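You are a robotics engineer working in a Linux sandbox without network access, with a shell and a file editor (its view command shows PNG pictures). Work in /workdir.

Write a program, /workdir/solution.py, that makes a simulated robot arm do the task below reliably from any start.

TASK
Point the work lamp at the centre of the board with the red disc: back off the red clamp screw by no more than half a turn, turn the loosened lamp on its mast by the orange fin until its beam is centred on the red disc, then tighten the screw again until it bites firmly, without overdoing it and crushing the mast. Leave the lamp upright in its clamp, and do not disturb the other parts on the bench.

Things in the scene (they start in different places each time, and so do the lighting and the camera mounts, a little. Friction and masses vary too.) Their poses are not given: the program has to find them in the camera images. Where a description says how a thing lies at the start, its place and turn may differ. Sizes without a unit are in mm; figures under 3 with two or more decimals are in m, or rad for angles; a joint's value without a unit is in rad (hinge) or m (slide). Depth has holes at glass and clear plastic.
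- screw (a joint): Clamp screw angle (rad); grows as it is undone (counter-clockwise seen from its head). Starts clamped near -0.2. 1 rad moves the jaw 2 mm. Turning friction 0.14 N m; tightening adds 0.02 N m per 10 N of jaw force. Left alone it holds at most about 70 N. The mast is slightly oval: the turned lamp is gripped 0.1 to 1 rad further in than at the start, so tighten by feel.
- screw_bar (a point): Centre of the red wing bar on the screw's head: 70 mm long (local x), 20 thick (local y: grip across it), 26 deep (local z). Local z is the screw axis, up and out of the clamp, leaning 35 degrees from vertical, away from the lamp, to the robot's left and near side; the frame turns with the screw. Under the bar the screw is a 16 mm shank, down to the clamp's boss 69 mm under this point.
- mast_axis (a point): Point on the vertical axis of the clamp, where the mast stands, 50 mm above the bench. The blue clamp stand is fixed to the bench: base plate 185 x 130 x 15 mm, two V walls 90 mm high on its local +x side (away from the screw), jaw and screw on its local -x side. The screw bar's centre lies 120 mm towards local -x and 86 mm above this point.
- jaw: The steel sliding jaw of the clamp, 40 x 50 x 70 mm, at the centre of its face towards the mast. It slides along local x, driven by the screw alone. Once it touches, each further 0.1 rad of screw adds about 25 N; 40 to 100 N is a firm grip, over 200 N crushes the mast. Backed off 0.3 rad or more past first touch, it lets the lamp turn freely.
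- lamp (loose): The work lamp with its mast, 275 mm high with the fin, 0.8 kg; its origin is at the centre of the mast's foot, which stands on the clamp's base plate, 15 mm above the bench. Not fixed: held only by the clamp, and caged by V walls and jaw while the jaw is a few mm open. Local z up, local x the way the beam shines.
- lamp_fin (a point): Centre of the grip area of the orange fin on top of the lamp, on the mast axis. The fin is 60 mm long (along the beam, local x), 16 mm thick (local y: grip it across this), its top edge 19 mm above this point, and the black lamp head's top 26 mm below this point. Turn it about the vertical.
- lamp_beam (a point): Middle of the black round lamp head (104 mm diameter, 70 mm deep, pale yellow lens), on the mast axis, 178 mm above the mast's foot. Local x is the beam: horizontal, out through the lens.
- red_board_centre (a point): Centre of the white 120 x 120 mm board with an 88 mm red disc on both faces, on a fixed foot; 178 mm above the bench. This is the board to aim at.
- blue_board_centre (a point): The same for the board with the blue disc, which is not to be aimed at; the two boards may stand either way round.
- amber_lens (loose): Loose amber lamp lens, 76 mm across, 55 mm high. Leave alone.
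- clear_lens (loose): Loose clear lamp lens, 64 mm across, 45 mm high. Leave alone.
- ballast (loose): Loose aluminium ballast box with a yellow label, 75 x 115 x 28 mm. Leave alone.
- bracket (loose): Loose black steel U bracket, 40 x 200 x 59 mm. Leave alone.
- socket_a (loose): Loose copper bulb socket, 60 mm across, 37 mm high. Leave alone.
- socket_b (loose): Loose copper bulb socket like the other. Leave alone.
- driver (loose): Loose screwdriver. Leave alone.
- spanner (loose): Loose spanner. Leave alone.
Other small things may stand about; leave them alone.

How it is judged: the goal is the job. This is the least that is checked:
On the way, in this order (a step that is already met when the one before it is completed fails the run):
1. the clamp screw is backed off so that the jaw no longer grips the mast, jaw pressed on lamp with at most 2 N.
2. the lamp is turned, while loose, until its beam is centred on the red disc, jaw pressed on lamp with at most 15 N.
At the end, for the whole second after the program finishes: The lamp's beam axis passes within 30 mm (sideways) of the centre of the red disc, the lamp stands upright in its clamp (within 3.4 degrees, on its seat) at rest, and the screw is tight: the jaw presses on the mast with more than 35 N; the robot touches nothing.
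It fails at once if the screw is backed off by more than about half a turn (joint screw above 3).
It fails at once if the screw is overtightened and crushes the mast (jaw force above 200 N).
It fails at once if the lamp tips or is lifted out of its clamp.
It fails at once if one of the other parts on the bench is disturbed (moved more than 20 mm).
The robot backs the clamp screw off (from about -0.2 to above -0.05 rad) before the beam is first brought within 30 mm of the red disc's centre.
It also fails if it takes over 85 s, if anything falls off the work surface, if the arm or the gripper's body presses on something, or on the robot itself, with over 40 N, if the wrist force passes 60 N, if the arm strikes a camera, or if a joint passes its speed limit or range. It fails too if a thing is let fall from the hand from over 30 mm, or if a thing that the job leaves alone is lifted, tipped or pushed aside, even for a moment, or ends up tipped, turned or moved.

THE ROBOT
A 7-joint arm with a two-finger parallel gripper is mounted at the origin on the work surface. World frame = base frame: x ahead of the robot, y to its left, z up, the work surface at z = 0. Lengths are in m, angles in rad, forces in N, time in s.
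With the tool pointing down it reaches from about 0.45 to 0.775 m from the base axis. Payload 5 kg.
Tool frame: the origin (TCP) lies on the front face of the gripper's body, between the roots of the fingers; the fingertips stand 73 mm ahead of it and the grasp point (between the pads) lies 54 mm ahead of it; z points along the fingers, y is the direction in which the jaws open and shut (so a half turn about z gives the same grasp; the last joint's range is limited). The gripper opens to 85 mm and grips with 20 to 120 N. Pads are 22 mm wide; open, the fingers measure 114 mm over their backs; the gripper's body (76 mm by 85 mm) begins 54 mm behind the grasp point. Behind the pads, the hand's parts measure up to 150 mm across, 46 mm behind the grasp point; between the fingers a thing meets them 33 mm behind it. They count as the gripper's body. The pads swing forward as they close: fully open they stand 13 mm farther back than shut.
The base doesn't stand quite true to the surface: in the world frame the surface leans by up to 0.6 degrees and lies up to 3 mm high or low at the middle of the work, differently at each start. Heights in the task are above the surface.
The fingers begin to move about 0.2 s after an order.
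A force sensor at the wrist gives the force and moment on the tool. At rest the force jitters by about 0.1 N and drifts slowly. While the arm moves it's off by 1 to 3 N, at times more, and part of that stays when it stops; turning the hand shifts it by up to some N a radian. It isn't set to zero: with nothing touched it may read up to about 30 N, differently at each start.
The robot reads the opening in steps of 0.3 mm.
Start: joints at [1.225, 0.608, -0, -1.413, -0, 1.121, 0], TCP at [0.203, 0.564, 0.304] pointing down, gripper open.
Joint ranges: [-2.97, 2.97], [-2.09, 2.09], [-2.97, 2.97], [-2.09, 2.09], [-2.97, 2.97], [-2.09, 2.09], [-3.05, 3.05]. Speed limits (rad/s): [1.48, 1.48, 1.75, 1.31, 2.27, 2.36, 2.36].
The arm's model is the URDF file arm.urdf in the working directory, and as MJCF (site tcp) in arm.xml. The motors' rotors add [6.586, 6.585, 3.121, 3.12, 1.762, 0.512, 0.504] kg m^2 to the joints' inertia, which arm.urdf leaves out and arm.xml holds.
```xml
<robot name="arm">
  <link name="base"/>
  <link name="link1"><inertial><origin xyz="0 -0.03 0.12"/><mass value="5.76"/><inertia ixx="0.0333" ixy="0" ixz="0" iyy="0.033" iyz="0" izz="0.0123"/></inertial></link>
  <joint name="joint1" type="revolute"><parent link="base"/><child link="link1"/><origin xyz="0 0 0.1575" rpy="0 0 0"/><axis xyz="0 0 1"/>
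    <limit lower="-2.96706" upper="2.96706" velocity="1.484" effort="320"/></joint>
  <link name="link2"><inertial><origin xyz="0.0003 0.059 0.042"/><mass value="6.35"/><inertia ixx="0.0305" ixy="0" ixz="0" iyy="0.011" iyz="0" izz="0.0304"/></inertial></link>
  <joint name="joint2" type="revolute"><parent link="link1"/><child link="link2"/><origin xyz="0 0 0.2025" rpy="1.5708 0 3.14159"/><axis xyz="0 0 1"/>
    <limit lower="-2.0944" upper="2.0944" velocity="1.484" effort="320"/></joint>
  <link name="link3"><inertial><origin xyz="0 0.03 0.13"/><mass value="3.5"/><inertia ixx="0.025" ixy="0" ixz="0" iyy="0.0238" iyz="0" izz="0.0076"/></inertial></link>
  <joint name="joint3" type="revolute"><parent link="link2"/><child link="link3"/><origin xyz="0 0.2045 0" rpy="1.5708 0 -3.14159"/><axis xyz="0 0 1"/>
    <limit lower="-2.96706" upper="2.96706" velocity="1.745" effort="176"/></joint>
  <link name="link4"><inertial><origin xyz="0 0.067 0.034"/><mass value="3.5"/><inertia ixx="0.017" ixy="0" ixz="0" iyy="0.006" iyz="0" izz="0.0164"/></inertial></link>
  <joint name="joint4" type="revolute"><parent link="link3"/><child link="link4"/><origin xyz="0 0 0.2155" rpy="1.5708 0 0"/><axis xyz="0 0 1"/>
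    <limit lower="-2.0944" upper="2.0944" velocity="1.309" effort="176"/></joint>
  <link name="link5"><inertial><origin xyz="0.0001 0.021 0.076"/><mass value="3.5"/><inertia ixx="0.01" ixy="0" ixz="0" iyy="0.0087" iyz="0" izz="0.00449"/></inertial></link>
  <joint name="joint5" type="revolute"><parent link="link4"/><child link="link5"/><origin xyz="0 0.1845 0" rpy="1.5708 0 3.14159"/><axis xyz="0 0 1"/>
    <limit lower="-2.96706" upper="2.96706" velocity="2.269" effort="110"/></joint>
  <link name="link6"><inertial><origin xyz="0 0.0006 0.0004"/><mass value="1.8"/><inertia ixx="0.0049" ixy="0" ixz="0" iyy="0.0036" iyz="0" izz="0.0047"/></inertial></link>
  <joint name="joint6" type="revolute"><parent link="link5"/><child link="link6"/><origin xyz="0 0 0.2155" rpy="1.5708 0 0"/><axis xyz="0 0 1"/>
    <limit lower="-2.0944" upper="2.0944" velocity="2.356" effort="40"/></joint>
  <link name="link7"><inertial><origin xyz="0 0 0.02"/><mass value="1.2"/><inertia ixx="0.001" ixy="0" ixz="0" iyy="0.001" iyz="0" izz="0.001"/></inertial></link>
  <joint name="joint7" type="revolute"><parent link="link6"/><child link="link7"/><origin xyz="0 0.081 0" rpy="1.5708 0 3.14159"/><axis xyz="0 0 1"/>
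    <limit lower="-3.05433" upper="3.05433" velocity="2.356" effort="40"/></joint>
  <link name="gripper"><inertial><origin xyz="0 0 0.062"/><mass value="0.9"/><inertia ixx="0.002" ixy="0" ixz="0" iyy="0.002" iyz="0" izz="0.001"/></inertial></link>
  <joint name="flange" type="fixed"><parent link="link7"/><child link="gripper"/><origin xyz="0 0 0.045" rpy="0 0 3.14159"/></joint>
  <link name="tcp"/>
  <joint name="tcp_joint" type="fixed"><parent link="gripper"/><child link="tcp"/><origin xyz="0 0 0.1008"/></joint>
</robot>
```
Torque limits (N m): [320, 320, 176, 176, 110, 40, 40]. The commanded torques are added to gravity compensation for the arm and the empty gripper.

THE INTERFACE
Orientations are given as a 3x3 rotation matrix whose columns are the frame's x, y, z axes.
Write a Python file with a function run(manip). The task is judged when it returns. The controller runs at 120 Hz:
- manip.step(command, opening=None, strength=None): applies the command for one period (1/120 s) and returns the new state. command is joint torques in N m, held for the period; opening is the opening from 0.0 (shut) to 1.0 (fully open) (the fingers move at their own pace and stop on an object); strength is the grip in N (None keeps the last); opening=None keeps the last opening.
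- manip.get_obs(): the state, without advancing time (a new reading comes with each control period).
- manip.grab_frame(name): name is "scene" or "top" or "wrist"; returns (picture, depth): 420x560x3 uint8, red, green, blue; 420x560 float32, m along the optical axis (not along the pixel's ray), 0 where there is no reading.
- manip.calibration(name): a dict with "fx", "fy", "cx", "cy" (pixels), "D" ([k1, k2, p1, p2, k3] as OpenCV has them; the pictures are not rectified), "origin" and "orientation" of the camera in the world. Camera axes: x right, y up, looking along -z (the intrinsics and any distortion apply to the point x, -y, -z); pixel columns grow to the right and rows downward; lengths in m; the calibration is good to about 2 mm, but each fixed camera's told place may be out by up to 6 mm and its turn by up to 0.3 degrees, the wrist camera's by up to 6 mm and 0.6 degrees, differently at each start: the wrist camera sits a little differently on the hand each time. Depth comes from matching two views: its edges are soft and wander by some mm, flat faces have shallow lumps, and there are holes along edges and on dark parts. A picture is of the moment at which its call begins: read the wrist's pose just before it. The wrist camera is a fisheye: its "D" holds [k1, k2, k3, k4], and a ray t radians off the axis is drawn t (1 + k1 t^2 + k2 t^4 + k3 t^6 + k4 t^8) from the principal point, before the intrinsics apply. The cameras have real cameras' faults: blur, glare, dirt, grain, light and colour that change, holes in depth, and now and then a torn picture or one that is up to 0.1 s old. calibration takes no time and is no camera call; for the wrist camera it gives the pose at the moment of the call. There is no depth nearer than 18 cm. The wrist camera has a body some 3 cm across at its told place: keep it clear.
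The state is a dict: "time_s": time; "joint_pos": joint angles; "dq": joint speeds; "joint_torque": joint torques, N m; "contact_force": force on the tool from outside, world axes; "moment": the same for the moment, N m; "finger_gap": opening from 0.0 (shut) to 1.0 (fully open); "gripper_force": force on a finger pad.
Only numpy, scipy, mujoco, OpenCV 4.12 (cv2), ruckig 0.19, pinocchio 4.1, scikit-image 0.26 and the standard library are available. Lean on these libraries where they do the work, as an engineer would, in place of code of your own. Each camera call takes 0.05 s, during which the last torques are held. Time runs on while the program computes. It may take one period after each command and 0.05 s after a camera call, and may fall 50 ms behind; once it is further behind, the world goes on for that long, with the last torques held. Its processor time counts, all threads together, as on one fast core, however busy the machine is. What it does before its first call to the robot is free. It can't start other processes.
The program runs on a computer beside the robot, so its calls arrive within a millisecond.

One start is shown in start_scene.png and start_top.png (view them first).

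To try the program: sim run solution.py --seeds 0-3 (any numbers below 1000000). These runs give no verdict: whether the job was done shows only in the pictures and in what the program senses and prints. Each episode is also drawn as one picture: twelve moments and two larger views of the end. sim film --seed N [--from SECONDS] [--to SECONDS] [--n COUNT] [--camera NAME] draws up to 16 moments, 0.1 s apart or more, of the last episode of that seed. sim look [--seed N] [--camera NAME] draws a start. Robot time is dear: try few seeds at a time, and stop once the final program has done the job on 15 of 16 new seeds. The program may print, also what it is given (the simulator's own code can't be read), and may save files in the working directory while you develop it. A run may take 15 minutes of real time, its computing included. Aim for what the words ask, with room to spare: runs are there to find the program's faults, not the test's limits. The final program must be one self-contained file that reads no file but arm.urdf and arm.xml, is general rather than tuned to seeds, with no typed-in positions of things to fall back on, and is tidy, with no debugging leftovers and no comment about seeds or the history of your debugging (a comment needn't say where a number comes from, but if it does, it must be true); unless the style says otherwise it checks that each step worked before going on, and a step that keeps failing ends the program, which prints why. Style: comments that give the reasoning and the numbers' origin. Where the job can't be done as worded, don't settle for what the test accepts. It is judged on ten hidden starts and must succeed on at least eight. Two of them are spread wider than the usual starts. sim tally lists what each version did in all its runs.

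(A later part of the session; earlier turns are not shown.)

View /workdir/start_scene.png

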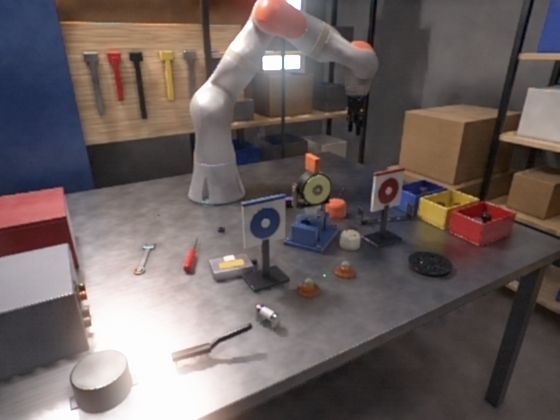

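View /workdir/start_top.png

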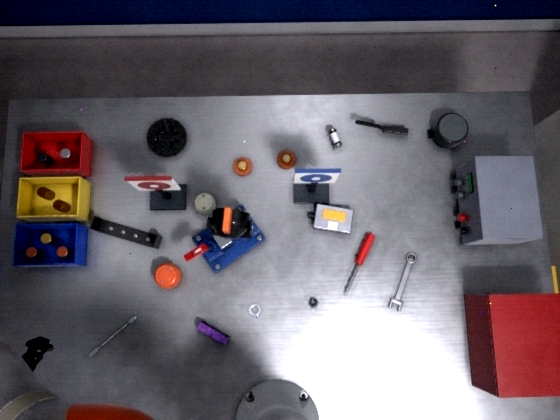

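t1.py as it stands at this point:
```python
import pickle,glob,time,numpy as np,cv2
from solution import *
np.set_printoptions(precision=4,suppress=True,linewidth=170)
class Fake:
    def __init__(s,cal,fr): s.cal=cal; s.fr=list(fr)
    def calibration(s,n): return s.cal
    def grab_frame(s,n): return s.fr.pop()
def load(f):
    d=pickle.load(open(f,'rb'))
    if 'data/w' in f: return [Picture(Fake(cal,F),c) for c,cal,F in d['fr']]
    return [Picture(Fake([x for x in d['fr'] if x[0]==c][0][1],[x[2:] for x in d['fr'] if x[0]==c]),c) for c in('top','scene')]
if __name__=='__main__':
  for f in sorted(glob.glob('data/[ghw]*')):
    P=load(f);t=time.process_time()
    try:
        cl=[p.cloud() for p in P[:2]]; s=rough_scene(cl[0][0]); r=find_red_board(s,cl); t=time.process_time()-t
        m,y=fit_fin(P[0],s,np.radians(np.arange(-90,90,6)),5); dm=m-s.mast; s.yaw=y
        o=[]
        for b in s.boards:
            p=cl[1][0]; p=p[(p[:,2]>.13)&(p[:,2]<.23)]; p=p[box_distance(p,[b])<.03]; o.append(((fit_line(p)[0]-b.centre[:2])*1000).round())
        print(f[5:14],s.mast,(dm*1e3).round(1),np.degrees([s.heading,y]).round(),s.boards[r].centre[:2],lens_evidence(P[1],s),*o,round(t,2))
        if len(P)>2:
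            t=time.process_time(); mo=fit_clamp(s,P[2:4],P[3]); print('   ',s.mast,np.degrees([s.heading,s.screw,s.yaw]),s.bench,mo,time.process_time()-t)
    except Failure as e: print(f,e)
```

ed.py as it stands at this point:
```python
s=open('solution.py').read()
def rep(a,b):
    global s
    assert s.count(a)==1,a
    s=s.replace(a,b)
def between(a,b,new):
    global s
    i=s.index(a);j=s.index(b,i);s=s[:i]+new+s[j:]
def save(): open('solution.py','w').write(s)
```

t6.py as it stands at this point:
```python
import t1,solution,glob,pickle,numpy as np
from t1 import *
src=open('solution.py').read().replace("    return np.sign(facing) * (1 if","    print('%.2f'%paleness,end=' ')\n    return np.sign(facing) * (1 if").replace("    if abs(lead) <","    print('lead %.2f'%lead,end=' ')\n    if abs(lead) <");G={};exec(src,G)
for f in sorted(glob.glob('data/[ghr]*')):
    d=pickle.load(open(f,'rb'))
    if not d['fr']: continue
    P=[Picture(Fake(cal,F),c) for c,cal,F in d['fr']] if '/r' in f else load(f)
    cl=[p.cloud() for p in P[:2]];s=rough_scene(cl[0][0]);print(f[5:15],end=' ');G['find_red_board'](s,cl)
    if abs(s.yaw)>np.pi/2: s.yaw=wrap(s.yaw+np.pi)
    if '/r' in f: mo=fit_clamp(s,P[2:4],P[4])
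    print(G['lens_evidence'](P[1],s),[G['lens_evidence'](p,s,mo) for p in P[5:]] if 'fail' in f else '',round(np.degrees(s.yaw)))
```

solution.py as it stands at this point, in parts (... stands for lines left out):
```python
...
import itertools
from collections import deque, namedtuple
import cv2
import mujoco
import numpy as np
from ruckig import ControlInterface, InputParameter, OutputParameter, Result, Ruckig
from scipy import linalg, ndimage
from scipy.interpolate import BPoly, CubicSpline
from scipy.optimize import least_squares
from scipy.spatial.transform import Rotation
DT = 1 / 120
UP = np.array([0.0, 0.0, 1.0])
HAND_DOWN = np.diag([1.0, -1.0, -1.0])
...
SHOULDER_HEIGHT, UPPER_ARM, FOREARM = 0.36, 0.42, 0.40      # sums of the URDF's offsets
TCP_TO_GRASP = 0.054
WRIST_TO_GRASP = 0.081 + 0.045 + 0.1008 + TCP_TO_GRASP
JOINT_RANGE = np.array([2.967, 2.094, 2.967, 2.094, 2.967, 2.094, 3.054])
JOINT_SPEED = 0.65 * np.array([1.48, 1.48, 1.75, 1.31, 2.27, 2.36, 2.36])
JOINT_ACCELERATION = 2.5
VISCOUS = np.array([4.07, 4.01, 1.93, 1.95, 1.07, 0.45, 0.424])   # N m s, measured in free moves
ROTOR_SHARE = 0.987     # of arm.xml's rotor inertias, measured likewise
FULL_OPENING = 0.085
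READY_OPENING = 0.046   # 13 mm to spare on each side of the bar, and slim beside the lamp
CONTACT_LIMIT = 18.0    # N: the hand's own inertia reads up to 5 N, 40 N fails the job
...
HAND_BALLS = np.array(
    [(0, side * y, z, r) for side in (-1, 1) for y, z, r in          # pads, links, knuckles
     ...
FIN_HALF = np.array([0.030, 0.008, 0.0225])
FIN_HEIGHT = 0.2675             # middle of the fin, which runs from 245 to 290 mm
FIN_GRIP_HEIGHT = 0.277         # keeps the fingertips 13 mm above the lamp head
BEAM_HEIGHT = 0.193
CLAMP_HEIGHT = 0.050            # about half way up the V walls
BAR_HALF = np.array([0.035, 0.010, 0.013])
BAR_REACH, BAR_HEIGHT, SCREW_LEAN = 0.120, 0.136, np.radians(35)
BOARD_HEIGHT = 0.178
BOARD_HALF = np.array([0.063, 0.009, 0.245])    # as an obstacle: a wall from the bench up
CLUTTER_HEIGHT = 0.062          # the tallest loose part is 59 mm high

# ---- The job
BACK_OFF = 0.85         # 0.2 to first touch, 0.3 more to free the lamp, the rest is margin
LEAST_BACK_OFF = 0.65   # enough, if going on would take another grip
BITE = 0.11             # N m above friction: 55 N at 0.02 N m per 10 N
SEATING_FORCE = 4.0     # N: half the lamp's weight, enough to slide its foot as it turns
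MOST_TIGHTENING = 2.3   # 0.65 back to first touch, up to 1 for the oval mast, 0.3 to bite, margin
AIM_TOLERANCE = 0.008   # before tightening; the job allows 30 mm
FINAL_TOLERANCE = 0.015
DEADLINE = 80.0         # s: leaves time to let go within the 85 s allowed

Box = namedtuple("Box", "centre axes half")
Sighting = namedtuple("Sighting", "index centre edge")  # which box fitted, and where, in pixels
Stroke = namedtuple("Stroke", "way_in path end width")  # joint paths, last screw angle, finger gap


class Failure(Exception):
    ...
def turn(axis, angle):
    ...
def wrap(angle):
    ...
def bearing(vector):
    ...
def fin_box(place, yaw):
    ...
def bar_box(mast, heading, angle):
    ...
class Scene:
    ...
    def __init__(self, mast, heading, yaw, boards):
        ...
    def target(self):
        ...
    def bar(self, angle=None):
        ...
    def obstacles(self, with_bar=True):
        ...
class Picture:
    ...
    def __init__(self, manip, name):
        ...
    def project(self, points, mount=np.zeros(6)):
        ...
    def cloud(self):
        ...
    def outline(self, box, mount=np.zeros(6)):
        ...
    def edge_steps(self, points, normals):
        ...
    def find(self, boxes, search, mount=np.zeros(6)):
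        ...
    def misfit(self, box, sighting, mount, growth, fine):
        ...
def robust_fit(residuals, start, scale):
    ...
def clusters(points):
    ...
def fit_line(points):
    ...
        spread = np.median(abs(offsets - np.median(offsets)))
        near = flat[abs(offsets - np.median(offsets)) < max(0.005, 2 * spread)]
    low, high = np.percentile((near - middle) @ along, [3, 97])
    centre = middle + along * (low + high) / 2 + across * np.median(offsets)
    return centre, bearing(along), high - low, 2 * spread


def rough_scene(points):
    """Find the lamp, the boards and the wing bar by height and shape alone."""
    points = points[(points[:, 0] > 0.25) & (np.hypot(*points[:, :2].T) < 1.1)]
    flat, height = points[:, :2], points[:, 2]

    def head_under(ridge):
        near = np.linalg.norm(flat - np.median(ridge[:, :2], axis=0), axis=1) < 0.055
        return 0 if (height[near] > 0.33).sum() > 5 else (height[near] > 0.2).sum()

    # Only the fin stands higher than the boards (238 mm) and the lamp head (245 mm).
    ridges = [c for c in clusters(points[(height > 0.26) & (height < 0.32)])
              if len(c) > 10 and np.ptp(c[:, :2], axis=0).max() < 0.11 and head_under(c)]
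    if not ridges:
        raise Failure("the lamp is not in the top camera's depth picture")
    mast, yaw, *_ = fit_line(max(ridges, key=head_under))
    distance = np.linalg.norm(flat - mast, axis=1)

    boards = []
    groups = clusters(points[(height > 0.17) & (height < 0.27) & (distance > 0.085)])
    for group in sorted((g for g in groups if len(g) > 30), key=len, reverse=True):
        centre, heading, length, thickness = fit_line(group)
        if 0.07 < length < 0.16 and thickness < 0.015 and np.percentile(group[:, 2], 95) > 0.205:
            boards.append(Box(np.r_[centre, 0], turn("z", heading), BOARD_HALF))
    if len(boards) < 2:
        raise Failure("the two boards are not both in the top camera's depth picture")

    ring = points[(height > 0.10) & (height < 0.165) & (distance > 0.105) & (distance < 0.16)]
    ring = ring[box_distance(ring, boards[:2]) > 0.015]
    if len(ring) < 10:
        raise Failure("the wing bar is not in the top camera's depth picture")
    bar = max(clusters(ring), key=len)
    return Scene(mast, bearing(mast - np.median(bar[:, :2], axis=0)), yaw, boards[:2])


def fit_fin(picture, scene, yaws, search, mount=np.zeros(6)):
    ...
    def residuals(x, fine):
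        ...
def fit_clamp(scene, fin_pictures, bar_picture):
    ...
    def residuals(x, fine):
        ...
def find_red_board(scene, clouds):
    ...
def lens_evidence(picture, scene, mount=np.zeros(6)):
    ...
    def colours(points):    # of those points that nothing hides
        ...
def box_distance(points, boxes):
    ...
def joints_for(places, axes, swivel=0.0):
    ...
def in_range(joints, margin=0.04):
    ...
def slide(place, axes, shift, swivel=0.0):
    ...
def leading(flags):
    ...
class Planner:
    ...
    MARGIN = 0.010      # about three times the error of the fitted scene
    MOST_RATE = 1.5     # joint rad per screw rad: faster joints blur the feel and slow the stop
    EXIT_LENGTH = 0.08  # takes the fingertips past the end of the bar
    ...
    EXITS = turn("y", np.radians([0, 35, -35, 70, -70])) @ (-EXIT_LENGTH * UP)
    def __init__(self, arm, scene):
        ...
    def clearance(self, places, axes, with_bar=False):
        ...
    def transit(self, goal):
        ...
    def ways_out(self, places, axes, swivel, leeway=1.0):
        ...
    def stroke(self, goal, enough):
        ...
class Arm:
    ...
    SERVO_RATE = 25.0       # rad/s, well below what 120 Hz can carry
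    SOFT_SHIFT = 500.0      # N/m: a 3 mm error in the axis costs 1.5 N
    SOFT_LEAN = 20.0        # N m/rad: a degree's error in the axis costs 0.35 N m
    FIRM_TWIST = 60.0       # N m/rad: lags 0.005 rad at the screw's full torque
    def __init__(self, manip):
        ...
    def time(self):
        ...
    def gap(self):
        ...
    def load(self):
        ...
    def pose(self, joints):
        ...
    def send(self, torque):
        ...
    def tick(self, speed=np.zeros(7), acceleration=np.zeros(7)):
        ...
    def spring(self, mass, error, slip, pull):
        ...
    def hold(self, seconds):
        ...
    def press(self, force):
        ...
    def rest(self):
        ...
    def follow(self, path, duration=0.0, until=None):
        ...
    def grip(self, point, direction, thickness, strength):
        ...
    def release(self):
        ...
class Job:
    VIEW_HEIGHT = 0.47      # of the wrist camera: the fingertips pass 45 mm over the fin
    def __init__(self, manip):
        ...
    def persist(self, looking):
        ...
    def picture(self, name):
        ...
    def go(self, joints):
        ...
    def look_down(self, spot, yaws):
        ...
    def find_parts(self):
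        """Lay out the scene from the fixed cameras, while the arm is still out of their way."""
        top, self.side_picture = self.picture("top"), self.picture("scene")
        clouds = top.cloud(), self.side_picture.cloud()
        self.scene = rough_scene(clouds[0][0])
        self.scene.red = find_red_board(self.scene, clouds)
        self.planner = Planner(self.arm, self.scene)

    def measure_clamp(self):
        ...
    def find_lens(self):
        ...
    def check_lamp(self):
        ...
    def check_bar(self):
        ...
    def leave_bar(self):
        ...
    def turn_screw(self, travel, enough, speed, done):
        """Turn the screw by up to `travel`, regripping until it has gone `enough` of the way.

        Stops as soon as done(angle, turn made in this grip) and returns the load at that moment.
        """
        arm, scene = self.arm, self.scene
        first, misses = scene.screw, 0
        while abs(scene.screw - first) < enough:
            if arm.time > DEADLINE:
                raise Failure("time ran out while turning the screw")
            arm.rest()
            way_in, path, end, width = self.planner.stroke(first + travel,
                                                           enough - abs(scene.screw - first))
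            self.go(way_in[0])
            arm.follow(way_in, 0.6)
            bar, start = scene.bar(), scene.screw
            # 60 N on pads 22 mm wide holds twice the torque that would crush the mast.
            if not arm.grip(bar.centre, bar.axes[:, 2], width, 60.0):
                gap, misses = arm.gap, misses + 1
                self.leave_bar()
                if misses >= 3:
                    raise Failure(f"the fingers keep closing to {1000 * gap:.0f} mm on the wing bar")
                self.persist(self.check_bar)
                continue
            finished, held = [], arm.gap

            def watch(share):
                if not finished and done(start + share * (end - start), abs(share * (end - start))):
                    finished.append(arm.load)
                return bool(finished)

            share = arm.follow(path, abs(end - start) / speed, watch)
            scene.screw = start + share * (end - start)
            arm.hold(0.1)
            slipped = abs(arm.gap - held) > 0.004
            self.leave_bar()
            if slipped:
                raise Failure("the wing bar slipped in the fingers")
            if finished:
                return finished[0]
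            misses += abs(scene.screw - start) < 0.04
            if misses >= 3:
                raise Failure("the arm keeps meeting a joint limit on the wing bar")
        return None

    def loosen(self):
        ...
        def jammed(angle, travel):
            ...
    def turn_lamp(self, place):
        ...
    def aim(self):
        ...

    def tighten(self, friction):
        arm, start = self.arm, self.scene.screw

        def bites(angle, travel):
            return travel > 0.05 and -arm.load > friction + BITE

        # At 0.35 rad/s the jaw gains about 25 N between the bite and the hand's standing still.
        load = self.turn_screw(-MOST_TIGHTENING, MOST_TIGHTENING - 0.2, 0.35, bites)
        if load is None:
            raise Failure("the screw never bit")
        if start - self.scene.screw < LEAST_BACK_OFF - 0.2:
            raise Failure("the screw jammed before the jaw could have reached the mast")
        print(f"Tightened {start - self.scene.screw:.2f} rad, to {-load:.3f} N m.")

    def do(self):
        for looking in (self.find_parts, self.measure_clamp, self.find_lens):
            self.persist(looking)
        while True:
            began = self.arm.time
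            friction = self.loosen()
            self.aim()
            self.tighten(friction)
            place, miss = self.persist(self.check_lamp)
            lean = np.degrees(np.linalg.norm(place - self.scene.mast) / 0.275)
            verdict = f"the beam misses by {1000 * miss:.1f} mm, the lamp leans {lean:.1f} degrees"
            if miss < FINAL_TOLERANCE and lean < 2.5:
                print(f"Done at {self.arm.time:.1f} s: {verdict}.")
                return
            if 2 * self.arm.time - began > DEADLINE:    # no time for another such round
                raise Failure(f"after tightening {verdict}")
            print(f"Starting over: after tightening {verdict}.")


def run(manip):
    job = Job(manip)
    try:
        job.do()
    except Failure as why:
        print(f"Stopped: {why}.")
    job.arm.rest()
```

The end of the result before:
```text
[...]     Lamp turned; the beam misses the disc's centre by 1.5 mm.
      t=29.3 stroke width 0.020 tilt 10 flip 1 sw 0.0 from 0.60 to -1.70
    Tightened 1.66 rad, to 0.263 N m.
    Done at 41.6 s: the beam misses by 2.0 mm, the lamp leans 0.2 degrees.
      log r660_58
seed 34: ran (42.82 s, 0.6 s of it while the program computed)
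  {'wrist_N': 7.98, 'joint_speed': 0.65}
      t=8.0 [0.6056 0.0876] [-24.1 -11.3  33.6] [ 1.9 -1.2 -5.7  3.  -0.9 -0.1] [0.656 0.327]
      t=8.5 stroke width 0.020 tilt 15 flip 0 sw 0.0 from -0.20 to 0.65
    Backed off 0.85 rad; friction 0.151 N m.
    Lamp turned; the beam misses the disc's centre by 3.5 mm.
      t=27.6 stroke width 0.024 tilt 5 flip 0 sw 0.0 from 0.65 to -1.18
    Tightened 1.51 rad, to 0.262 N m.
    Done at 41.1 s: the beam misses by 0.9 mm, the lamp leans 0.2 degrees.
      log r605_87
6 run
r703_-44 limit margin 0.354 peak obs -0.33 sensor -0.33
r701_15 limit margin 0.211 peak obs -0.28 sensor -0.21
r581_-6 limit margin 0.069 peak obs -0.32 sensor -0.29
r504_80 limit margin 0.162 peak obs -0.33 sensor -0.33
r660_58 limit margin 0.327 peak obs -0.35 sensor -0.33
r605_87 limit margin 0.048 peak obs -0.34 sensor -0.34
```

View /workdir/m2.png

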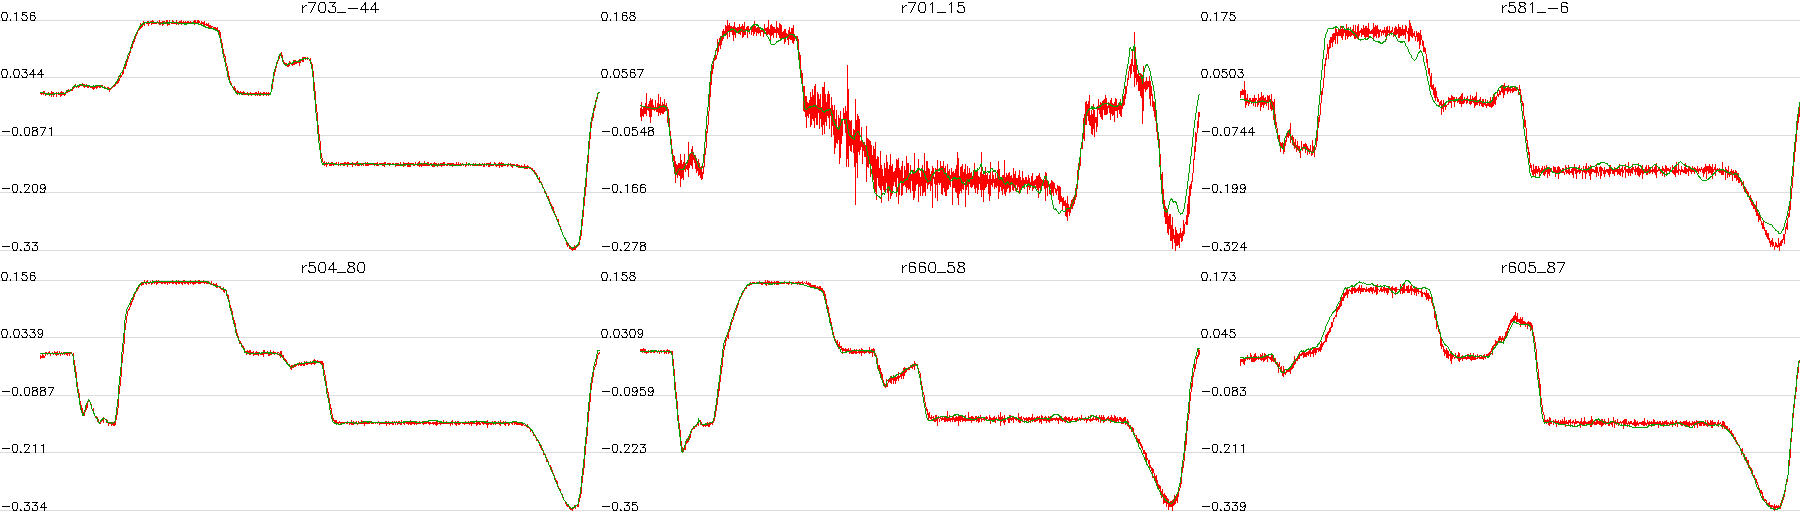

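```bash
cd /workdir; cat > t7.py <<'E'
from t1 import *
for f in sorted(glob.glob('data/[gh]*')):
    P=load(f);s=rough_scene(P[0].cloud()[0]);p=P[0];A=np.radians(np.arange(-90,90,6))
    try:
        m,y=fit_fin(p,s,A,8); h0=s.heading; s.mast=m
        seen=p.find([s.bar(a) for a in A],12)
        x=robust_fit(lambda x,fine:np.r_[p.misfit(bar_box(x[:2],s.heading,x[2]),seen,np.zeros(6),x[3],fine),.3*x[3],.1*(x[2]-A[seen.index])],np.r_[m,A[seen.index],0],[.002,.002,.05,1])
        print(f[5:14],round(p.colour.mean()),np.degrees(x[2]).round(),((x[:2]-m)*1e3).round(),len(seen.edge))
    except Failure as e: print(f,round(p.colour.mean()),e)
ims=[]
for f in sorted(glob.glob('data/r[0-9]*'),key=__import__('os').path.getmtime)[-10:]:
    d=pickle.load(open(f,'rb'));sc=d['scene'];b=Box(*sc['boards'][sc['red']]);t=np.r_[b.centre[:2],.178]
    P=[Picture(Fake(cal,F),c) for c,cal,F in d['fr'][2:]]
    for p in (P[1 if t[1]<0 else 0],):
        c=p.project(t,d['mount'])[0];im=cv2.resize(p.colour.astype(np.uint8)[...,::-1],None,fx=6,fy=6,interpolation=cv2.INTER_CUBIC)
        o=p.project(t+np.array([[.06,0,.06],[-.06,0,.06],[-.06,0,-.06],[.06,0,-.06]])@b.axes.T,d['mount'])
        cv2.polylines(im,[((o+.5)*6).astype(np.int32)],True,(0,255,0));cv2.circle(im,tuple(((c+.5)*6).astype(int).tolist()),3,(0,255,0),-1)
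        ims.append(cv2.getRectSubPix(im,(380,440),tuple(map(float,c*6))))
cv2.imwrite('m.png',np.vstack([np.hstack(ims[:5]),np.hstack(ims[5:])]))
E
python3 t7.py
```

View /workdir/m.png

```text
g0_522063 74 -12.0 [ 1. -1.] 40
g1_606722 86 -8.0 [2. 1.] 42
g2_445103 63 -9.0 [-1.  0.] 40
g3_500305 71 -10.0 [-2. -1.] 40
g4_729981 103 -13.0 [-2. -0.] 40
g5_814843 116 -8.0 [-0. -2.] 40
h_1108566 157 -14.0 [-3. -2.] 40
h_1323917 187 -11.0 [-2. -2.] 38
h_1448017 209 -10.0 [ 2. -0.] 40
h_2381836 35 -5.0 [-12.  12.] 36
h_4943740 71 -10.0 [-2.  2.] 40
h_5637097 84 -11.0 [-1.  0.] 40
h_5655667 79 -6.0 [-3. -1.] 40
h_5711997 9 -14.0 [-6.  7.] 29
h_5842113 87 -9.0 [-7. -1.] 40
h_6277856 87 -12.0 [-1. -1.] 39
h_6284283 89 -6.0 [-3.  1.] 40
h_6300264 91 -7.0 [-2. -1.] 40
h_6677166 94 -13.0 [-3. -0.] 40
h_6715994 98 -9.0 [-7. -0.] 40
h_7099486 101 -11.0 [ 2. -1.] 40
h_7243439 99 -14.0 [ 0. -1.] 38
h_7335550 100 -16.0 [5. 1.] 40
h_7582614 108 -12.0 [3. 2.] 40
h_8979792 125 -6.0 [-3. -3.] 40
h_9137558 130 -9.0 [6. 0.] 40
```

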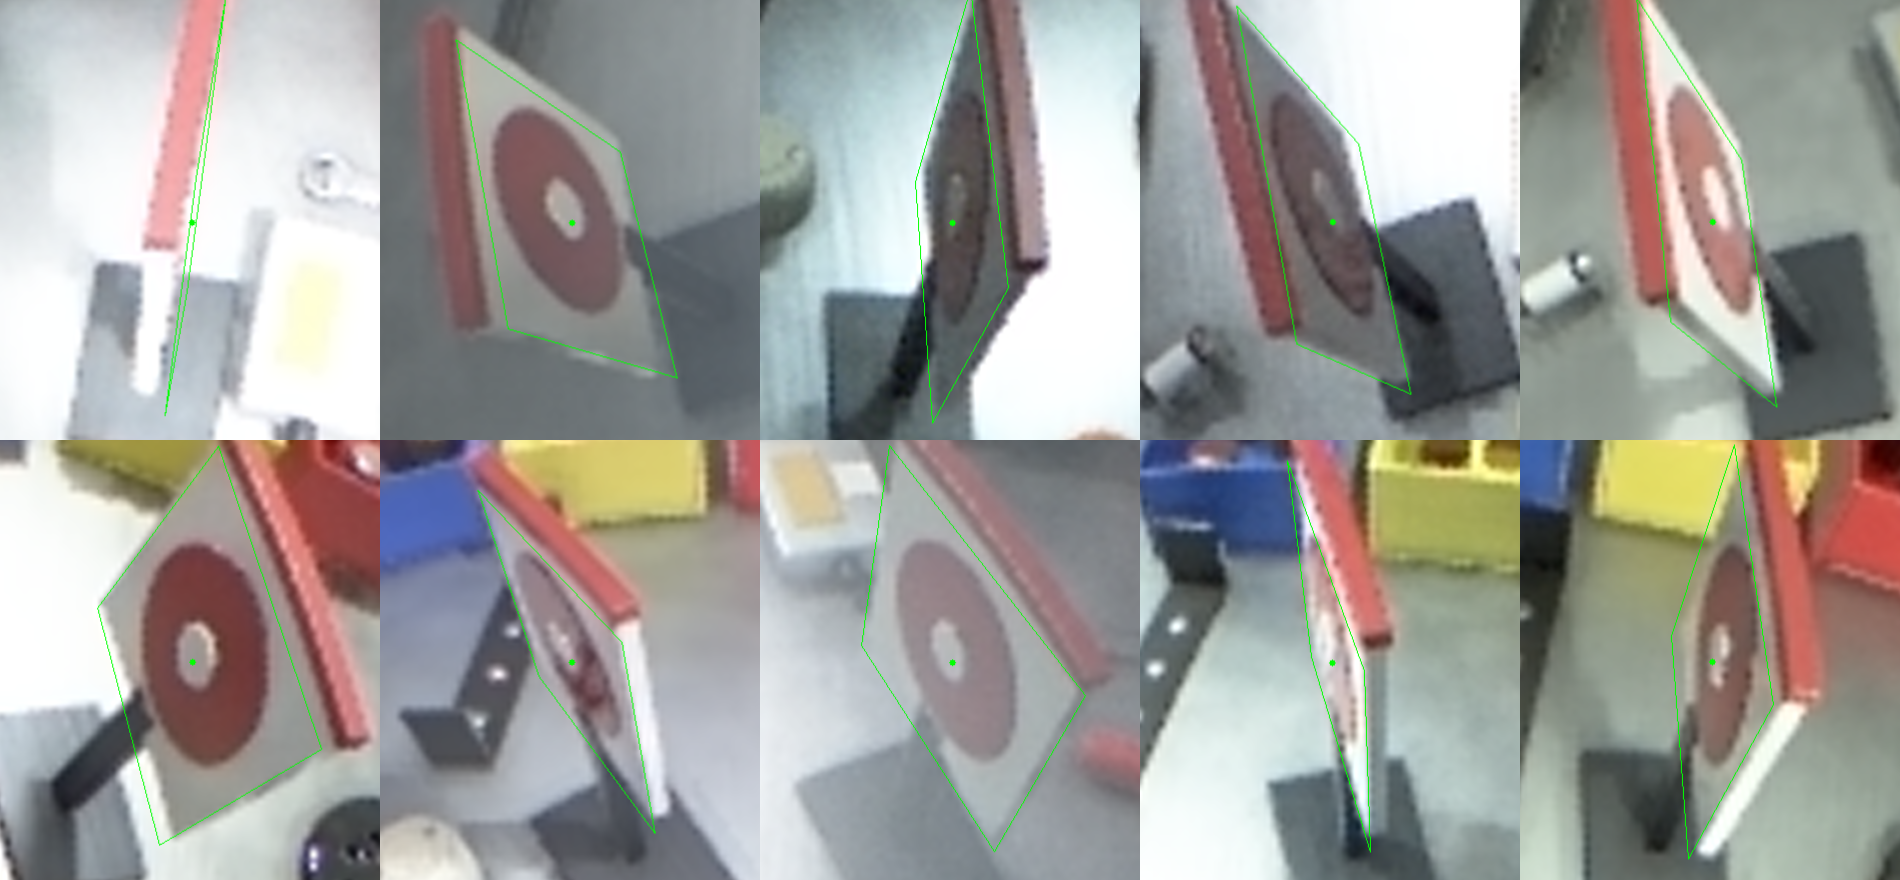

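```bash
cd /workdir; python3 - <<'E'
from ed import *
rep("BOARD_HALF = np.array([0.063, 0.009, 0.245])    # as an obstacle: a wall from the bench up","BOARD_THICKNESS = 0.010         # estimated from wrist pictures\nBOARD_HALF = np.array([0.063, 0.008, 0.248])    # as an obstacle: a wall up to its top trim")
rep("def rough_scene(points):\n    \"\"\"Find the lamp, the boards and the wing bar by height and shape alone.\"\"\"","def rough_scene(points, camera):\n    \"\"\"Find the lamp, the boards and the wing bar by height and shape, as seen from `camera`.\"\"\"")
rep("""            boards.append(Box(np.r_[centre, 0], turn("z", heading), BOARD_HALF))
""","""            axes, face = turn("z", heading), np.r_[centre, 0]    # the points lie on the near face
            inward = axes[:, 1] * np.sign((face - camera) @ axes[:, 1])
            boards.append(Box(face + inward * BOARD_THICKNESS / 2, axes, BOARD_HALF))
""")
rep("rough_scene(clouds[0][0])","rough_scene(clouds[0][0], top.origin)")
rep("BITE = 0.11             # N m above friction: 55 N","BITE = 0.12             # N m above friction: 60 N")
rep("At 0.35 rad/s the jaw gains about 25 N","At 0.3 rad/s the jaw gains about 25 N")
rep("0.2, 0.35, bites","0.2, 0.3, bites")
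rep("DEADLINE = 80.0         # s: leaves time to let go within the 85 s allowed","TIME_LIMIT = 85.0")
rep("if arm.time > DEADLINE:","if arm.time > TIME_LIMIT - 8:   # no time for another grip")
rep("began > DEADLINE:    # no time","began > TIME_LIMIT - 5:  # no time")
rep('''        print(f"Stopped: {why}.")
''','''        print(f"Stopped: {why}.")
        if job.arm.axis is not None:
            job.arm.release()
''')
save()
E
sed -i 's/rough_scene(cl\[0\]\[0\])/rough_scene(cl[0][0],P[0].origin)/; s/rough_scene(P\[0\].cloud()\[0\])/rough_scene(P[0].cloud()[0],P[0].origin)/' t[1-7].py; awk 'length>100{print FNR": "length}' solution.py; sed -n '1,135p;545,1000p' solution.py
```

```text
333: 103
345: 101
512: 105
527: 104
528: 106
612: 102
614: 101
635: 101
778: 101
832: 101
"""Aim the work lamp at the red disc: back off the clamp screw, turn the lamp, tighten by feel.

Seeing   Depth from the top camera finds the parts whatever the lighting. The fin and the wing
         bar are then placed by fitting their known outlines to pictures from the wrist camera.
Moving   Free moves use a stiff joint servo. With the bar or the fin in the hand the arm is a
         soft spring, so the clamp decides where the axis of turning really is.
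Feeling  The arm's joints have next to no dry friction, so the motor torque that the arm's own
         motion does not use up is the load on the hand. (The wrist sensor's moment shifts with
         the hand's attitude by more than the screw's whole torque, so it only guards against
         knocks.) The screw is tight when the load stands well above its friction.

Units are m, rad, N and s. Sizes of things are the task's unless marked as measured.
"""
import itertools
from collections import deque, namedtuple

import cv2
import mujoco
import numpy as np
from ruckig import ControlInterface, InputParameter, OutputParameter, Result, Ruckig
from scipy import linalg, ndimage
from scipy.interpolate import BPoly, CubicSpline
from scipy.optimize import least_squares
from scipy.spatial.transform import Rotation

DT = 1 / 120
UP = np.array([0.0, 0.0, 1.0])
HAND_DOWN = np.diag([1.0, -1.0, -1.0])

# ---- The arm
SHOULDER_HEIGHT, UPPER_ARM, FOREARM = 0.36, 0.42, 0.40      # sums of the URDF's offsets
TCP_TO_GRASP = 0.054
WRIST_TO_GRASP = 0.081 + 0.045 + 0.1008 + TCP_TO_GRASP
JOINT_RANGE = np.array([2.967, 2.094, 2.967, 2.094, 2.967, 2.094, 3.054])
JOINT_SPEED = 0.65 * np.array([1.48, 1.48, 1.75, 1.31, 2.27, 2.36, 2.36])
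JOINT_ACCELERATION = 2.5
VISCOUS = np.array([4.07, 4.01, 1.93, 1.95, 1.07, 0.45, 0.424])   # N m s, measured in free moves
ROTOR_SHARE = 0.987     # of arm.xml's rotor inertias, measured likewise
FULL_OPENING = 0.085
READY_OPENING = 0.046   # 13 mm to spare on each side of the bar, and slim beside the lamp
CONTACT_LIMIT = 18.0    # N: the hand's own inertia reads up to 5 N, 40 N fails the job
# Balls (x, y, z, radius) round the hand at that opening, in tool axes from the grasp point.
HAND_BALLS = np.array(
    [(0, side * y, z, r) for side in (-1, 1) for y, z, r in          # pads, links, knuckles
     [(0.028, 0.007, 0.013), (0.030, -0.013, 0.014), (0.042, -0.038, 0.016),
      (0.050, -0.060, 0.016), (0.056, -0.082, 0.016), (0.023, -0.060, 0.022)]]
    + [(0, 0, -0.090, 0.044), (0, 0, -0.120, 0.043), (0, 0, -0.150, 0.043),          # body
       (0, 0, -0.195, 0.056), (0, 0, -0.240, 0.066), (0, 0, -WRIST_TO_GRASP, 0.075),  # wrist
       (0.0755, 0.0245, -0.125, 0.024)])    # camera: 3 cm across, up to 6 mm off its told place

# ---- The things. The bench is within about 4 mm of z = 0, which every grip has room for.
FIN_HALF = np.array([0.030, 0.008, 0.0225])
FIN_HEIGHT = 0.2675             # middle of the fin, which runs from 245 to 290 mm
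FIN_GRIP_HEIGHT = 0.277         # keeps the fingertips 13 mm above the lamp head
BEAM_HEIGHT = 0.193
CLAMP_HEIGHT = 0.050            # about half way up the V walls
BAR_HALF = np.array([0.035, 0.010, 0.013])
BAR_REACH, BAR_HEIGHT, SCREW_LEAN = 0.120, 0.136, np.radians(35)
BOARD_HEIGHT = 0.178
BOARD_THICKNESS = 0.010         # estimated from wrist pictures
BOARD_HALF = np.array([0.063, 0.008, 0.248])    # as an obstacle: a wall up to its top trim
CLUTTER_HEIGHT = 0.062          # the tallest loose part is 59 mm high

# ---- The job
BACK_OFF = 0.85         # 0.2 to first touch, 0.3 more to free the lamp, the rest is margin
LEAST_BACK_OFF = 0.65   # enough, if going on would take another grip
BITE = 0.12             # N m above friction: 60 N at 0.02 N m per 10 N
SEATING_FORCE = 4.0     # N: half the lamp's weight, enough to slide its foot as it turns
MOST_TIGHTENING = 2.3   # 0.65 back to first touch, up to 1 for the oval mast, 0.3 to bite, margin
AIM_TOLERANCE = 0.008   # before tightening; the job allows 30 mm
FINAL_TOLERANCE = 0.015
TIME_LIMIT = 85.0

Box = namedtuple("Box", "centre axes half")
Sighting = namedtuple("Sighting", "index centre edge")  # which box fitted, and where, in pixels
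Stroke = namedtuple("Stroke", "way_in path end width")  # joint paths, last screw angle, finger gap


class Failure(Exception):
    """A step of the job did not work; the text says why."""


def turn(axis, angle):
    """Rotation matrix, or a stack of them, about "x", "y" or "z"."""
    return Rotation.from_rotvec(np.multiply.outer(angle, np.eye(3)["xyz".index(axis)])).as_matrix()


def wrap(angle):
    return (angle + np.pi) % (2 * np.pi) - np.pi


def bearing(vector):
    return np.arctan2(vector[..., 1], vector[..., 0])


def fin_box(place, yaw):
    return Box(np.r_[place, FIN_HEIGHT], turn("z", yaw), FIN_HALF)


def bar_box(mast, heading, angle):
    """The wing bar. `angle` grows as the screw is undone; at 0 the bar points at the mast."""
    clamp = turn("z", heading)
    centre = np.r_[mast, 0] + clamp @ [-BAR_REACH, 0, BAR_HEIGHT]
    return Box(centre, clamp @ turn("y", -SCREW_LEAN) @ turn("z", angle), BAR_HALF)


class Scene:
    """What is known of the bench."""

    def __init__(self, mast, heading, yaw, boards):
        self.mast = mast            # x, y of the clamp's axis
        self.heading = heading      # of the clamp's local x
        self.yaw = yaw              # of the beam
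        self.boards = boards        # two Boxes
        self.screw = 0.0
        self.red = None             # which of the boards has the red disc

    @property
    def target(self):
        return self.boards[self.red].centre[:2]

    def bar(self, angle=None):
        return bar_box(self.mast, self.heading, self.screw if angle is None else angle)

    def obstacles(self, with_bar=True):
        lamp, clamp = turn("z", self.yaw), turn("z", self.heading)
        beam = np.r_[self.mast, BEAM_HEIGHT]
        boxes = [Box(beam, lamp, np.array(half)) for half in      # three boxes make the round head
                 [(0.038, 0.052, 0.024), (0.038, 0.024, 0.052), (0.038, 0.041, 0.041)]]
        boxes += [
            Box(beam - 0.03 * UP, lamp, np.array([0.020, 0.064, 0.048])),       # yoke, measured
            fin_box(self.mast, self.yaw),
            Box(np.r_[self.mast, 0] + clamp @ [-0.02, 0, 0], clamp, np.array([0.075, 0.04, 0.10])),
            Box(np.zeros(3), np.eye(3), np.array([0.12, 0.12, 0.40])),          # the arm's own base
            *self.boards]
    """Torque control: stiff in free space, a soft spring while it turns something."""

    SERVO_RATE = 25.0       # rad/s, well below what 120 Hz can carry
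    SOFT_SHIFT = 500.0      # N/m: a 3 mm error in the axis costs 1.5 N
    SOFT_LEAN = 20.0        # N m/rad: a degree's error in the axis costs 0.35 N m
    FIRM_TWIST = 60.0       # N m/rad: lags 0.005 rad at the screw's full torque

    def __init__(self, manip):
        self.model = mujoco.MjModel.from_xml_path("arm.xml")
        self.model.opt.gravity[:] = 0       # the robot adds gravity compensation itself
        self.model.dof_armature[:] *= ROTOR_SHARE
        self.data = mujoco.MjData(self.model)
        self.manip = manip
        self.state = manip.get_obs()
        self.reference = np.array(self.state["joint_pos"])
        self.opening, self.strength = FULL_OPENING, 20.0
        self.axis = None                    # (point, direction) of the turn while the arm is soft
        self.push = np.zeros(3)             # force added to the spring's at that point
        self.loads = deque([0.0] * 30, maxlen=30)   # 0.25 s of the torque put out about that axis
        self.past = deque(maxlen=2)         # joint angles and the torque sent at them
        self.forces = deque([self.state["contact_force"]], maxlen=5)

    @property
    def time(self):
        return self.state["time_s"]

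    @property
    def gap(self):
        return self.state["finger_gap"] * FULL_OPENING

    @property
    def load(self):
        """Torque about the axis; the tapered window cancels the noise of differencing."""
        return np.average(self.loads, weights=np.hanning(len(self.loads)))

    def pose(self, joints):
        """Grasp point and tool axes."""
        self.data.qpos[:] = joints
        mujoco.mj_kinematics(self.model, self.data)
        axes = self.data.site_xmat[0].reshape(3, 3).copy()
        return self.data.site_xpos[0] + TCP_TO_GRASP * axes[:, 2], axes

    def send(self, torque):
        self.past.append((self.state["joint_pos"], torque))
        self.state = self.manip.step(torque, self.opening / FULL_OPENING, self.strength)
        self.forces.append(self.state["contact_force"])

    def tick(self, speed=np.zeros(7), acceleration=np.zeros(7)):
        """One control period towards self.reference."""
        model, data = self.model, self.data
        data.qpos[:], data.qvel[:] = self.state["joint_pos"], speed
        mujoco.mj_forward(model, data)
        mass = np.zeros((7, 7))
        mujoco.mj_fullM(model, data, mass)
        error, slip = self.reference - self.state["joint_pos"], speed - self.state["dq"]
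        pull = self.SERVO_RATE ** 2 * error + 1.8 * self.SERVO_RATE * slip
        feedback = mass @ pull if self.axis is None else self.spring(mass, error, slip, pull)
        self.send(mass @ acceleration + data.qfrc_bias + VISCOUS * speed + feedback)

    def spring(self, mass, error, slip, pull):
        """Joint torques of a damped spring at the axis; only the elbow's swivel stays stiff."""
        point, direction = self.axis
        jacobian = np.zeros((6, 7))
        mujoco.mj_jac(self.model, self.data, jacobian[:3], jacobian[3:], point,
                      self.model.site_bodyid[0])
        inertia = np.linalg.inv(jacobian @ np.linalg.solve(mass, jacobian.T))
        twist = (self.FIRM_TWIST - self.SOFT_LEAN) * np.outer(direction, direction)
        stiffness = linalg.block_diag(self.SOFT_SHIFT * np.eye(3), self.SOFT_LEAN * np.eye(3) + twist)
        squares, modes = linalg.eigh(stiffness, inertia)
        damping = inertia @ modes * (1.6 * np.sqrt(squares)) @ modes.T @ inertia    # 0.8 of critical
        wrench = stiffness @ jacobian @ error + damping @ jacobian @ slip
        wrench[:3] += self.push
        # The load is the last period's torque less what went into the motion. Differences of the
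        # joint angles are used, as they are much quieter than the reported speeds.
        (first, early), (middle, late), last = *self.past, self.state["joint_pos"]
        spare = ((early + late) / 2 - self.data.qfrc_bias - VISCOUS * (last - first) / (2 * DT)
                 - mass @ (last - 2 * middle + first) / DT ** 2)
        self.loads.append((inertia @ jacobian @ np.linalg.solve(mass, spare))[3:] @ direction)
        return jacobian.T @ (wrench - inertia @ jacobian @ pull) + mass @ pull

    def hold(self, seconds):
        for _ in range(round(seconds / DT)):
            self.tick()

    def press(self, force):
        """Change the push smoothly, over a quarter of a second."""
        for self.push in np.linspace(self.push, force, 30):
            self.tick()

    def rest(self):
        """Settle, then leave zero torque standing, so the arm stays put while the program thinks."""
        self.hold(0.15)
        self.send(np.zeros(7))

    def follow(self, path, duration=0.0, until=None):
        """Run along a joint path, no faster than its length in `duration`.

        Brakes early once until(share of the path) is true. Returns the share covered.
        """
        shares = np.linspace(0, 1, len(path))
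        curve = CubicSpline(shares, path)
        slope = abs(curve(shares, 1)).max(axis=0) + 1e-6
        bend = abs(curve(shares, 2)).max() + 1e-6
        order, step, timer = InputParameter(1), OutputParameter(1), Ruckig(1, DT)
        order.target_position = [1.0]
        order.max_velocity = [min(*(JOINT_SPEED / slope), np.sqrt(JOINT_ACCELERATION / bend),
                                  1 / max(duration, 0.1))]
        order.max_acceleration = [JOINT_ACCELERATION / slope.max()]
        order.max_jerk = [6 * JOINT_ACCELERATION / slope.max()]
        self.hold(0.05)             # takes up any drift during the planning
        untouched = np.mean(self.forces, axis=0)
        result, trouble, share = Result.Working, None, 0.0
        while result == Result.Working:
            rate = order.current_velocity[0]
            result = timer.update(order, step)
            step.pass_to_input(order)
            gain = (step.new_velocity[0] - rate) / DT
            self.tick(curve(share, 1) * rate, curve(share, 2) * rate ** 2 + curve(share, 1) * gain)
            share = min(step.new_position[0], 1.0)
            self.reference = curve(share)
            if np.linalg.norm(np.mean(self.forces, axis=0) - untouched) > CONTACT_LIMIT:
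                trouble = "the hand ran into something"
            near_limit = self.axis is not None and (
                (abs(self.state["joint_pos"]) > JOINT_RANGE - 0.025)
                & (self.state["joint_pos"] * curve(share, 1) > 0)).any()
            if trouble or near_limit or (until and until(share)):
                order.control_interface = ControlInterface.Velocity
        if trouble:
            raise Failure(trouble)
        return share

    def grip(self, point, direction, thickness, strength):
        """Go soft about an axis and close on a part; True if the gap is the part's thickness."""
        self.hold(0.1)
        self.axis = point, direction
        # The last few mm are closed slowly and weakly, to give the arm time to centre itself.
        for self.opening in np.linspace(thickness + 0.014, thickness - 0.006, 90):
            self.tick()
        self.opening = 0.0
        self.hold(0.3)
        self.strength = strength
        self.hold(0.4)
        return abs(self.gap - thickness) < 0.005

    def release(self):
        """Open where the part has led the hand, and go stiff again."""
        self.reference, self.push = np.array(self.state["joint_pos"]), np.zeros(3)
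        self.opening, self.strength = READY_OPENING, 20.0
        deadline = self.time + 2.0
        while self.gap < READY_OPENING - 0.006:
            if self.time > deadline:
                raise Failure("the fingers do not open")
            self.tick()
        self.axis = None
        self.reference = np.array(self.state["joint_pos"])
        self.rest()


# ------------------------------------------------------------------------------------ The job

class Job:
    VIEW_HEIGHT = 0.47      # of the wrist camera: the fingertips pass 45 mm over the fin

    def __init__(self, manip):
        self.manip, self.arm = manip, Arm(manip)
        self.arm.opening = READY_OPENING
        place, axes = self.arm.pose(self.arm.reference)
        self.camera_offset = axes.T @ (manip.calibration("wrist")["origin"] - place)
        self.mount = np.zeros(6)
        self.dodge = np.zeros(3)    # of the wrist camera from straight above what it looks at
        self.scene = self.planner = self.side_picture = None

    def persist(self, looking):
        """Run a step that looks at something; if it fails, look again from a little to one side.

        That moves the part off a dirty patch of the lens, or glare off the part.
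        """
        for dodge in ([0, 0.03, 0], [0, -0.03, 0], None):
            try:
                return looking()
            except Failure as why:
                if dodge is None:
                    raise
                print(f"Looking again: {why}.")
                self.dodge = np.array(dodge)

    def picture(self, name):
        self.arm.rest()
        return Picture(self.manip, name)

    def go(self, joints):
        self.arm.rest()
        self.arm.follow(self.planner.transit(joints))

    def look_down(self, spot, yaws):
        """Take a wrist picture from above a spot, with the hand at the handiest of the yaws."""
        axes = turn("z", np.array(yaws)) @ HAND_DOWN
        # At the edges of the arm's reach the camera gets as near to the spot as it can.
        for scale in (1, 0.97, 1.05, 0.94, 1.1, 0.9, 1.2, 1.4):
            camera = np.r_[scale * spot, self.VIEW_HEIGHT]
            poses = joints_for(camera + axes @ (self.dodge - self.camera_offset), axes)
            poses = poses[in_range(poses)]
            if len(poses):
                self.go(min(poses, key=lambda q: np.linalg.norm(q - self.arm.reference)))
                return self.picture("wrist")
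        raise Failure("the lamp is out of the arm's reach")

    def find_parts(self):
        """Lay out the scene from the fixed cameras, while the arm is still out of their way."""
        top, self.side_picture = self.picture("top"), self.picture("scene")
        clouds = top.cloud(), self.side_picture.cloud()
        self.scene = rough_scene(clouds[0][0], top.origin)
        self.scene.red = find_red_board(self.scene, clouds)
        self.planner = Planner(self.arm, self.scene)

    def measure_clamp(self):
        scene = self.scene
        rough_mast = scene.mast
        left, right = bearing(scene.mast) + np.pi / 2, bearing(scene.mast) - np.pi / 2
        fin_pictures = [self.look_down(scene.mast, [yaw]) for yaw in (left, right)]
        bar_picture = self.look_down(scene.bar().centre[:2], [right])
        self.mount = fit_clamp(scene, fin_pictures, bar_picture)
        # The top camera's calibration error moves the mast and the boards alike, so it drops out.
        shift = np.r_[scene.mast - rough_mast, 0]
        scene.boards = [board._replace(centre=board.centre + shift) for board in scene.boards]

    def find_lens(self):
        """The fin gives the beam's line; the lens tells which way along it the lamp shines."""
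        scene = self.scene
        side = lens_evidence(self.side_picture, scene)
        if abs(side) < 0.15:    # the head is side-on to the scene camera, hidden or in deep shade
            along = turn("z", scene.yaw)[:2, 0]
            spot = scene.mast - 0.2 * along * np.sign(along @ scene.mast)
            yaws = bearing(scene.mast - spot) + np.radians([-60, 0, 60])    # the hand out of the way
            side += lens_evidence(self.look_down(spot, yaws), scene, self.mount)
        if abs(side) < 0.05:
            raise Failure("cannot see which end of the lamp head has the lens")
        if side < 0:
            scene.yaw = wrap(scene.yaw + np.pi)

    def check_lamp(self):
        """Look at the fin from above. Returns its place and how far the beam misses the disc."""
        scene = self.scene
        picture = self.look_down(scene.mast, np.radians(np.arange(-180, 180, 15)))
        yaws = scene.yaw + np.radians(np.arange(-84, 85, 6))
        place, scene.yaw = fit_fin(picture, scene, yaws, 12, self.mount)
        sight = scene.target - place
        return place, np.linalg.norm(sight) * abs(wrap(bearing(sight) - scene.yaw))

    def check_bar(self):
        """Look at the wing bar again and take its angle from the picture."""
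        scene = self.scene
        picture = self.look_down(scene.bar().centre[:2], np.radians(np.arange(-180, 180, 15)))
        angles = scene.screw + np.radians(np.arange(-60, 61, 2))
        scene.screw = angles[picture.find([scene.bar(a) for a in angles], 4, self.mount).index]

    def leave_bar(self):
        arm = self.arm
        arm.release()
        place, axes = arm.pose(arm.reference)
        # The bar has led the hand a little off the plan, so part of the margins may be used up.
        path, = self.planner.ways_out(place[None], axes[None], arm.reference[2], leeway=0.3)
        if path is None:
            raise Failure("no clear way off the wing bar was found")
        arm.follow(path, 0.4)

    def turn_screw(self, travel, enough, speed, done):
        """Turn the screw by up to `travel`, regripping until it has gone `enough` of the way.

        Stops as soon as done(angle, turn made in this grip) and returns the load at that moment.
        """
        arm, scene = self.arm, self.scene
        first, misses = scene.screw, 0
        while abs(scene.screw - first) < enough:
            if arm.time > TIME_LIMIT - 8:   # no time for another grip
                raise Failure("time ran out while turning the screw")
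            arm.rest()
            way_in, path, end, width = self.planner.stroke(first + travel,
                                                           enough - abs(scene.screw - first))
            self.go(way_in[0])
            arm.follow(way_in, 0.6)
            bar, start = scene.bar(), scene.screw
            # 60 N on pads 22 mm wide holds twice the torque that would crush the mast.
            if not arm.grip(bar.centre, bar.axes[:, 2], width, 60.0):
                gap, misses = arm.gap, misses + 1
                self.leave_bar()
                if misses >= 3:
                    raise Failure(f"the fingers keep closing to {1000 * gap:.0f} mm on the wing bar")
                self.persist(self.check_bar)
                continue
            finished, held = [], arm.gap

            def watch(share):
                if not finished and done(start + share * (end - start), abs(share * (end - start))):
                    finished.append(arm.load)
                return bool(finished)

            share = arm.follow(path, abs(end - start) / speed, watch)
            scene.screw = start + share * (end - start)
            arm.hold(0.1)
            slipped = abs(arm.gap - held) > 0.004
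            self.leave_bar()
            if slipped:
                raise Failure("the wing bar slipped in the fingers")
            if finished:
                return finished[0]
            misses += abs(scene.screw - start) < 0.04
            if misses >= 3:
                raise Failure("the arm keeps meeting a joint limit on the wing bar")
        return None

    def loosen(self):
        """Back the screw off, and return its friction as felt once the jaw has let go."""
        arm, start, free_loads = self.arm, self.scene.screw, []

        def jammed(angle, travel):
            if 0.4 < angle - start < BACK_OFF - 0.05 and travel > 0.1:
                free_loads.append(arm.load)
            return abs(arm.load) > 0.6      # four times the stated friction

        if self.turn_screw(BACK_OFF, LEAST_BACK_OFF, 0.5, jammed) is not None:
            raise Failure("the screw is too stiff to back off")
        friction = np.median(free_loads) if free_loads else 0.0
        if friction < 0.05:
            raise Failure("the screw did not turn with the hand")
        print(f"Backed off {self.scene.screw - start:.2f} rad; friction {friction:.3f} N m.")
        return friction

    def turn_lamp(self, place):
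        """Grip the fin, which stands at `place`, and turn the beam on to the red disc."""
        arm, scene = self.arm, self.scene
        swing = wrap(bearing(scene.target - place) - scene.yaw)
        point = np.r_[place, FIN_GRIP_HEIGHT]
        lift = 0.05 * UP    # puts the fingertips 18 mm over the fin
        options = []
        for flip in (0, np.pi):
            axes = turn("z", scene.yaw + flip + np.linspace(0, swing, 30)) @ HAND_DOWN
            way_in, path = slide(point + lift, axes[0], -lift), joints_for(point, axes)
            if in_range(np.vstack([way_in, path])).all() and abs(np.diff(path, axis=0)).max() < 0.3:
                options.append((way_in, path))
        if not options:
            raise Failure("the fin cannot be gripped and turned within the arm's range")
        way_in, path = min(options, key=lambda o: np.linalg.norm(o[0][0] - arm.reference))
        self.go(way_in[0])
        arm.follow(way_in, 0.5)
        share = 0.0
        gripped = arm.grip(np.r_[place, CLAMP_HEIGHT], UP, 2 * FIN_HALF[1], 80.0)
        if gripped:
            # A mast left off its seat would be rolled out of aim when the jaw shoves it home, so
            # it is kept against the V walls. The push acts at their height and cannot tip it.
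            arm.press(SEATING_FORCE * turn("z", scene.heading)[:, 0])
            share = arm.follow(path, abs(swing) / 0.7, lambda _: abs(arm.load) > 0.5)
            scene.yaw += share * swing
            arm.hold(0.2)
            arm.press(np.zeros(3))
        arm.release()
        arm.follow(slide(*arm.pose(arm.reference), lift, arm.reference[2]), 0.4)
        if gripped and share < 0.99:
            raise Failure("the lamp does not turn freely")

    def aim(self):
        place, miss = self.persist(self.check_lamp)
        for _ in range(3):
            self.turn_lamp(place)
            place, miss = self.persist(self.check_lamp)
            print(f"Lamp turned; the beam misses the disc's centre by {1000 * miss:.1f} mm.")
            if miss < AIM_TOLERANCE:
                return
        if miss > FINAL_TOLERANCE:
            raise Failure("the lamp does not stay where it is turned")

    def tighten(self, friction):
        arm, start = self.arm, self.scene.screw

        def bites(angle, travel):
            return travel > 0.05 and -arm.load > friction + BITE

        # At 0.3 rad/s the jaw gains about 25 N between the bite and the hand's standing still.
        load = self.turn_screw(-MOST_TIGHTENING, MOST_TIGHTENING - 0.2, 0.3, bites)
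        if load is None:
            raise Failure("the screw never bit")
        if start - self.scene.screw < LEAST_BACK_OFF - 0.2:
            raise Failure("the screw jammed before the jaw could have reached the mast")
        print(f"Tightened {start - self.scene.screw:.2f} rad, to {-load:.3f} N m.")

    def do(self):
        for looking in (self.find_parts, self.measure_clamp, self.find_lens):
            self.persist(looking)
        while True:
            began = self.arm.time
            friction = self.loosen()
            self.aim()
            self.tighten(friction)
            place, miss = self.persist(self.check_lamp)
            lean = np.degrees(np.linalg.norm(place - self.scene.mast) / 0.275)
            verdict = f"the beam misses by {1000 * miss:.1f} mm, the lamp leans {lean:.1f} degrees"
            if miss < FINAL_TOLERANCE and lean < 2.5:
                print(f"Done at {self.arm.time:.1f} s: {verdict}.")
                return
            if 2 * self.arm.time - began > TIME_LIMIT - 5:  # no time for another such round
                raise Failure(f"after tightening {verdict}")
            print(f"Starting over: after tightening {verdict}.")


def run(manip):
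    job = Job(manip)
    try:
        job.do()
    except Failure as why:
        print(f"Stopped: {why}.")
        if job.arm.axis is not None:
            job.arm.release()
    job.arm.rest()
```

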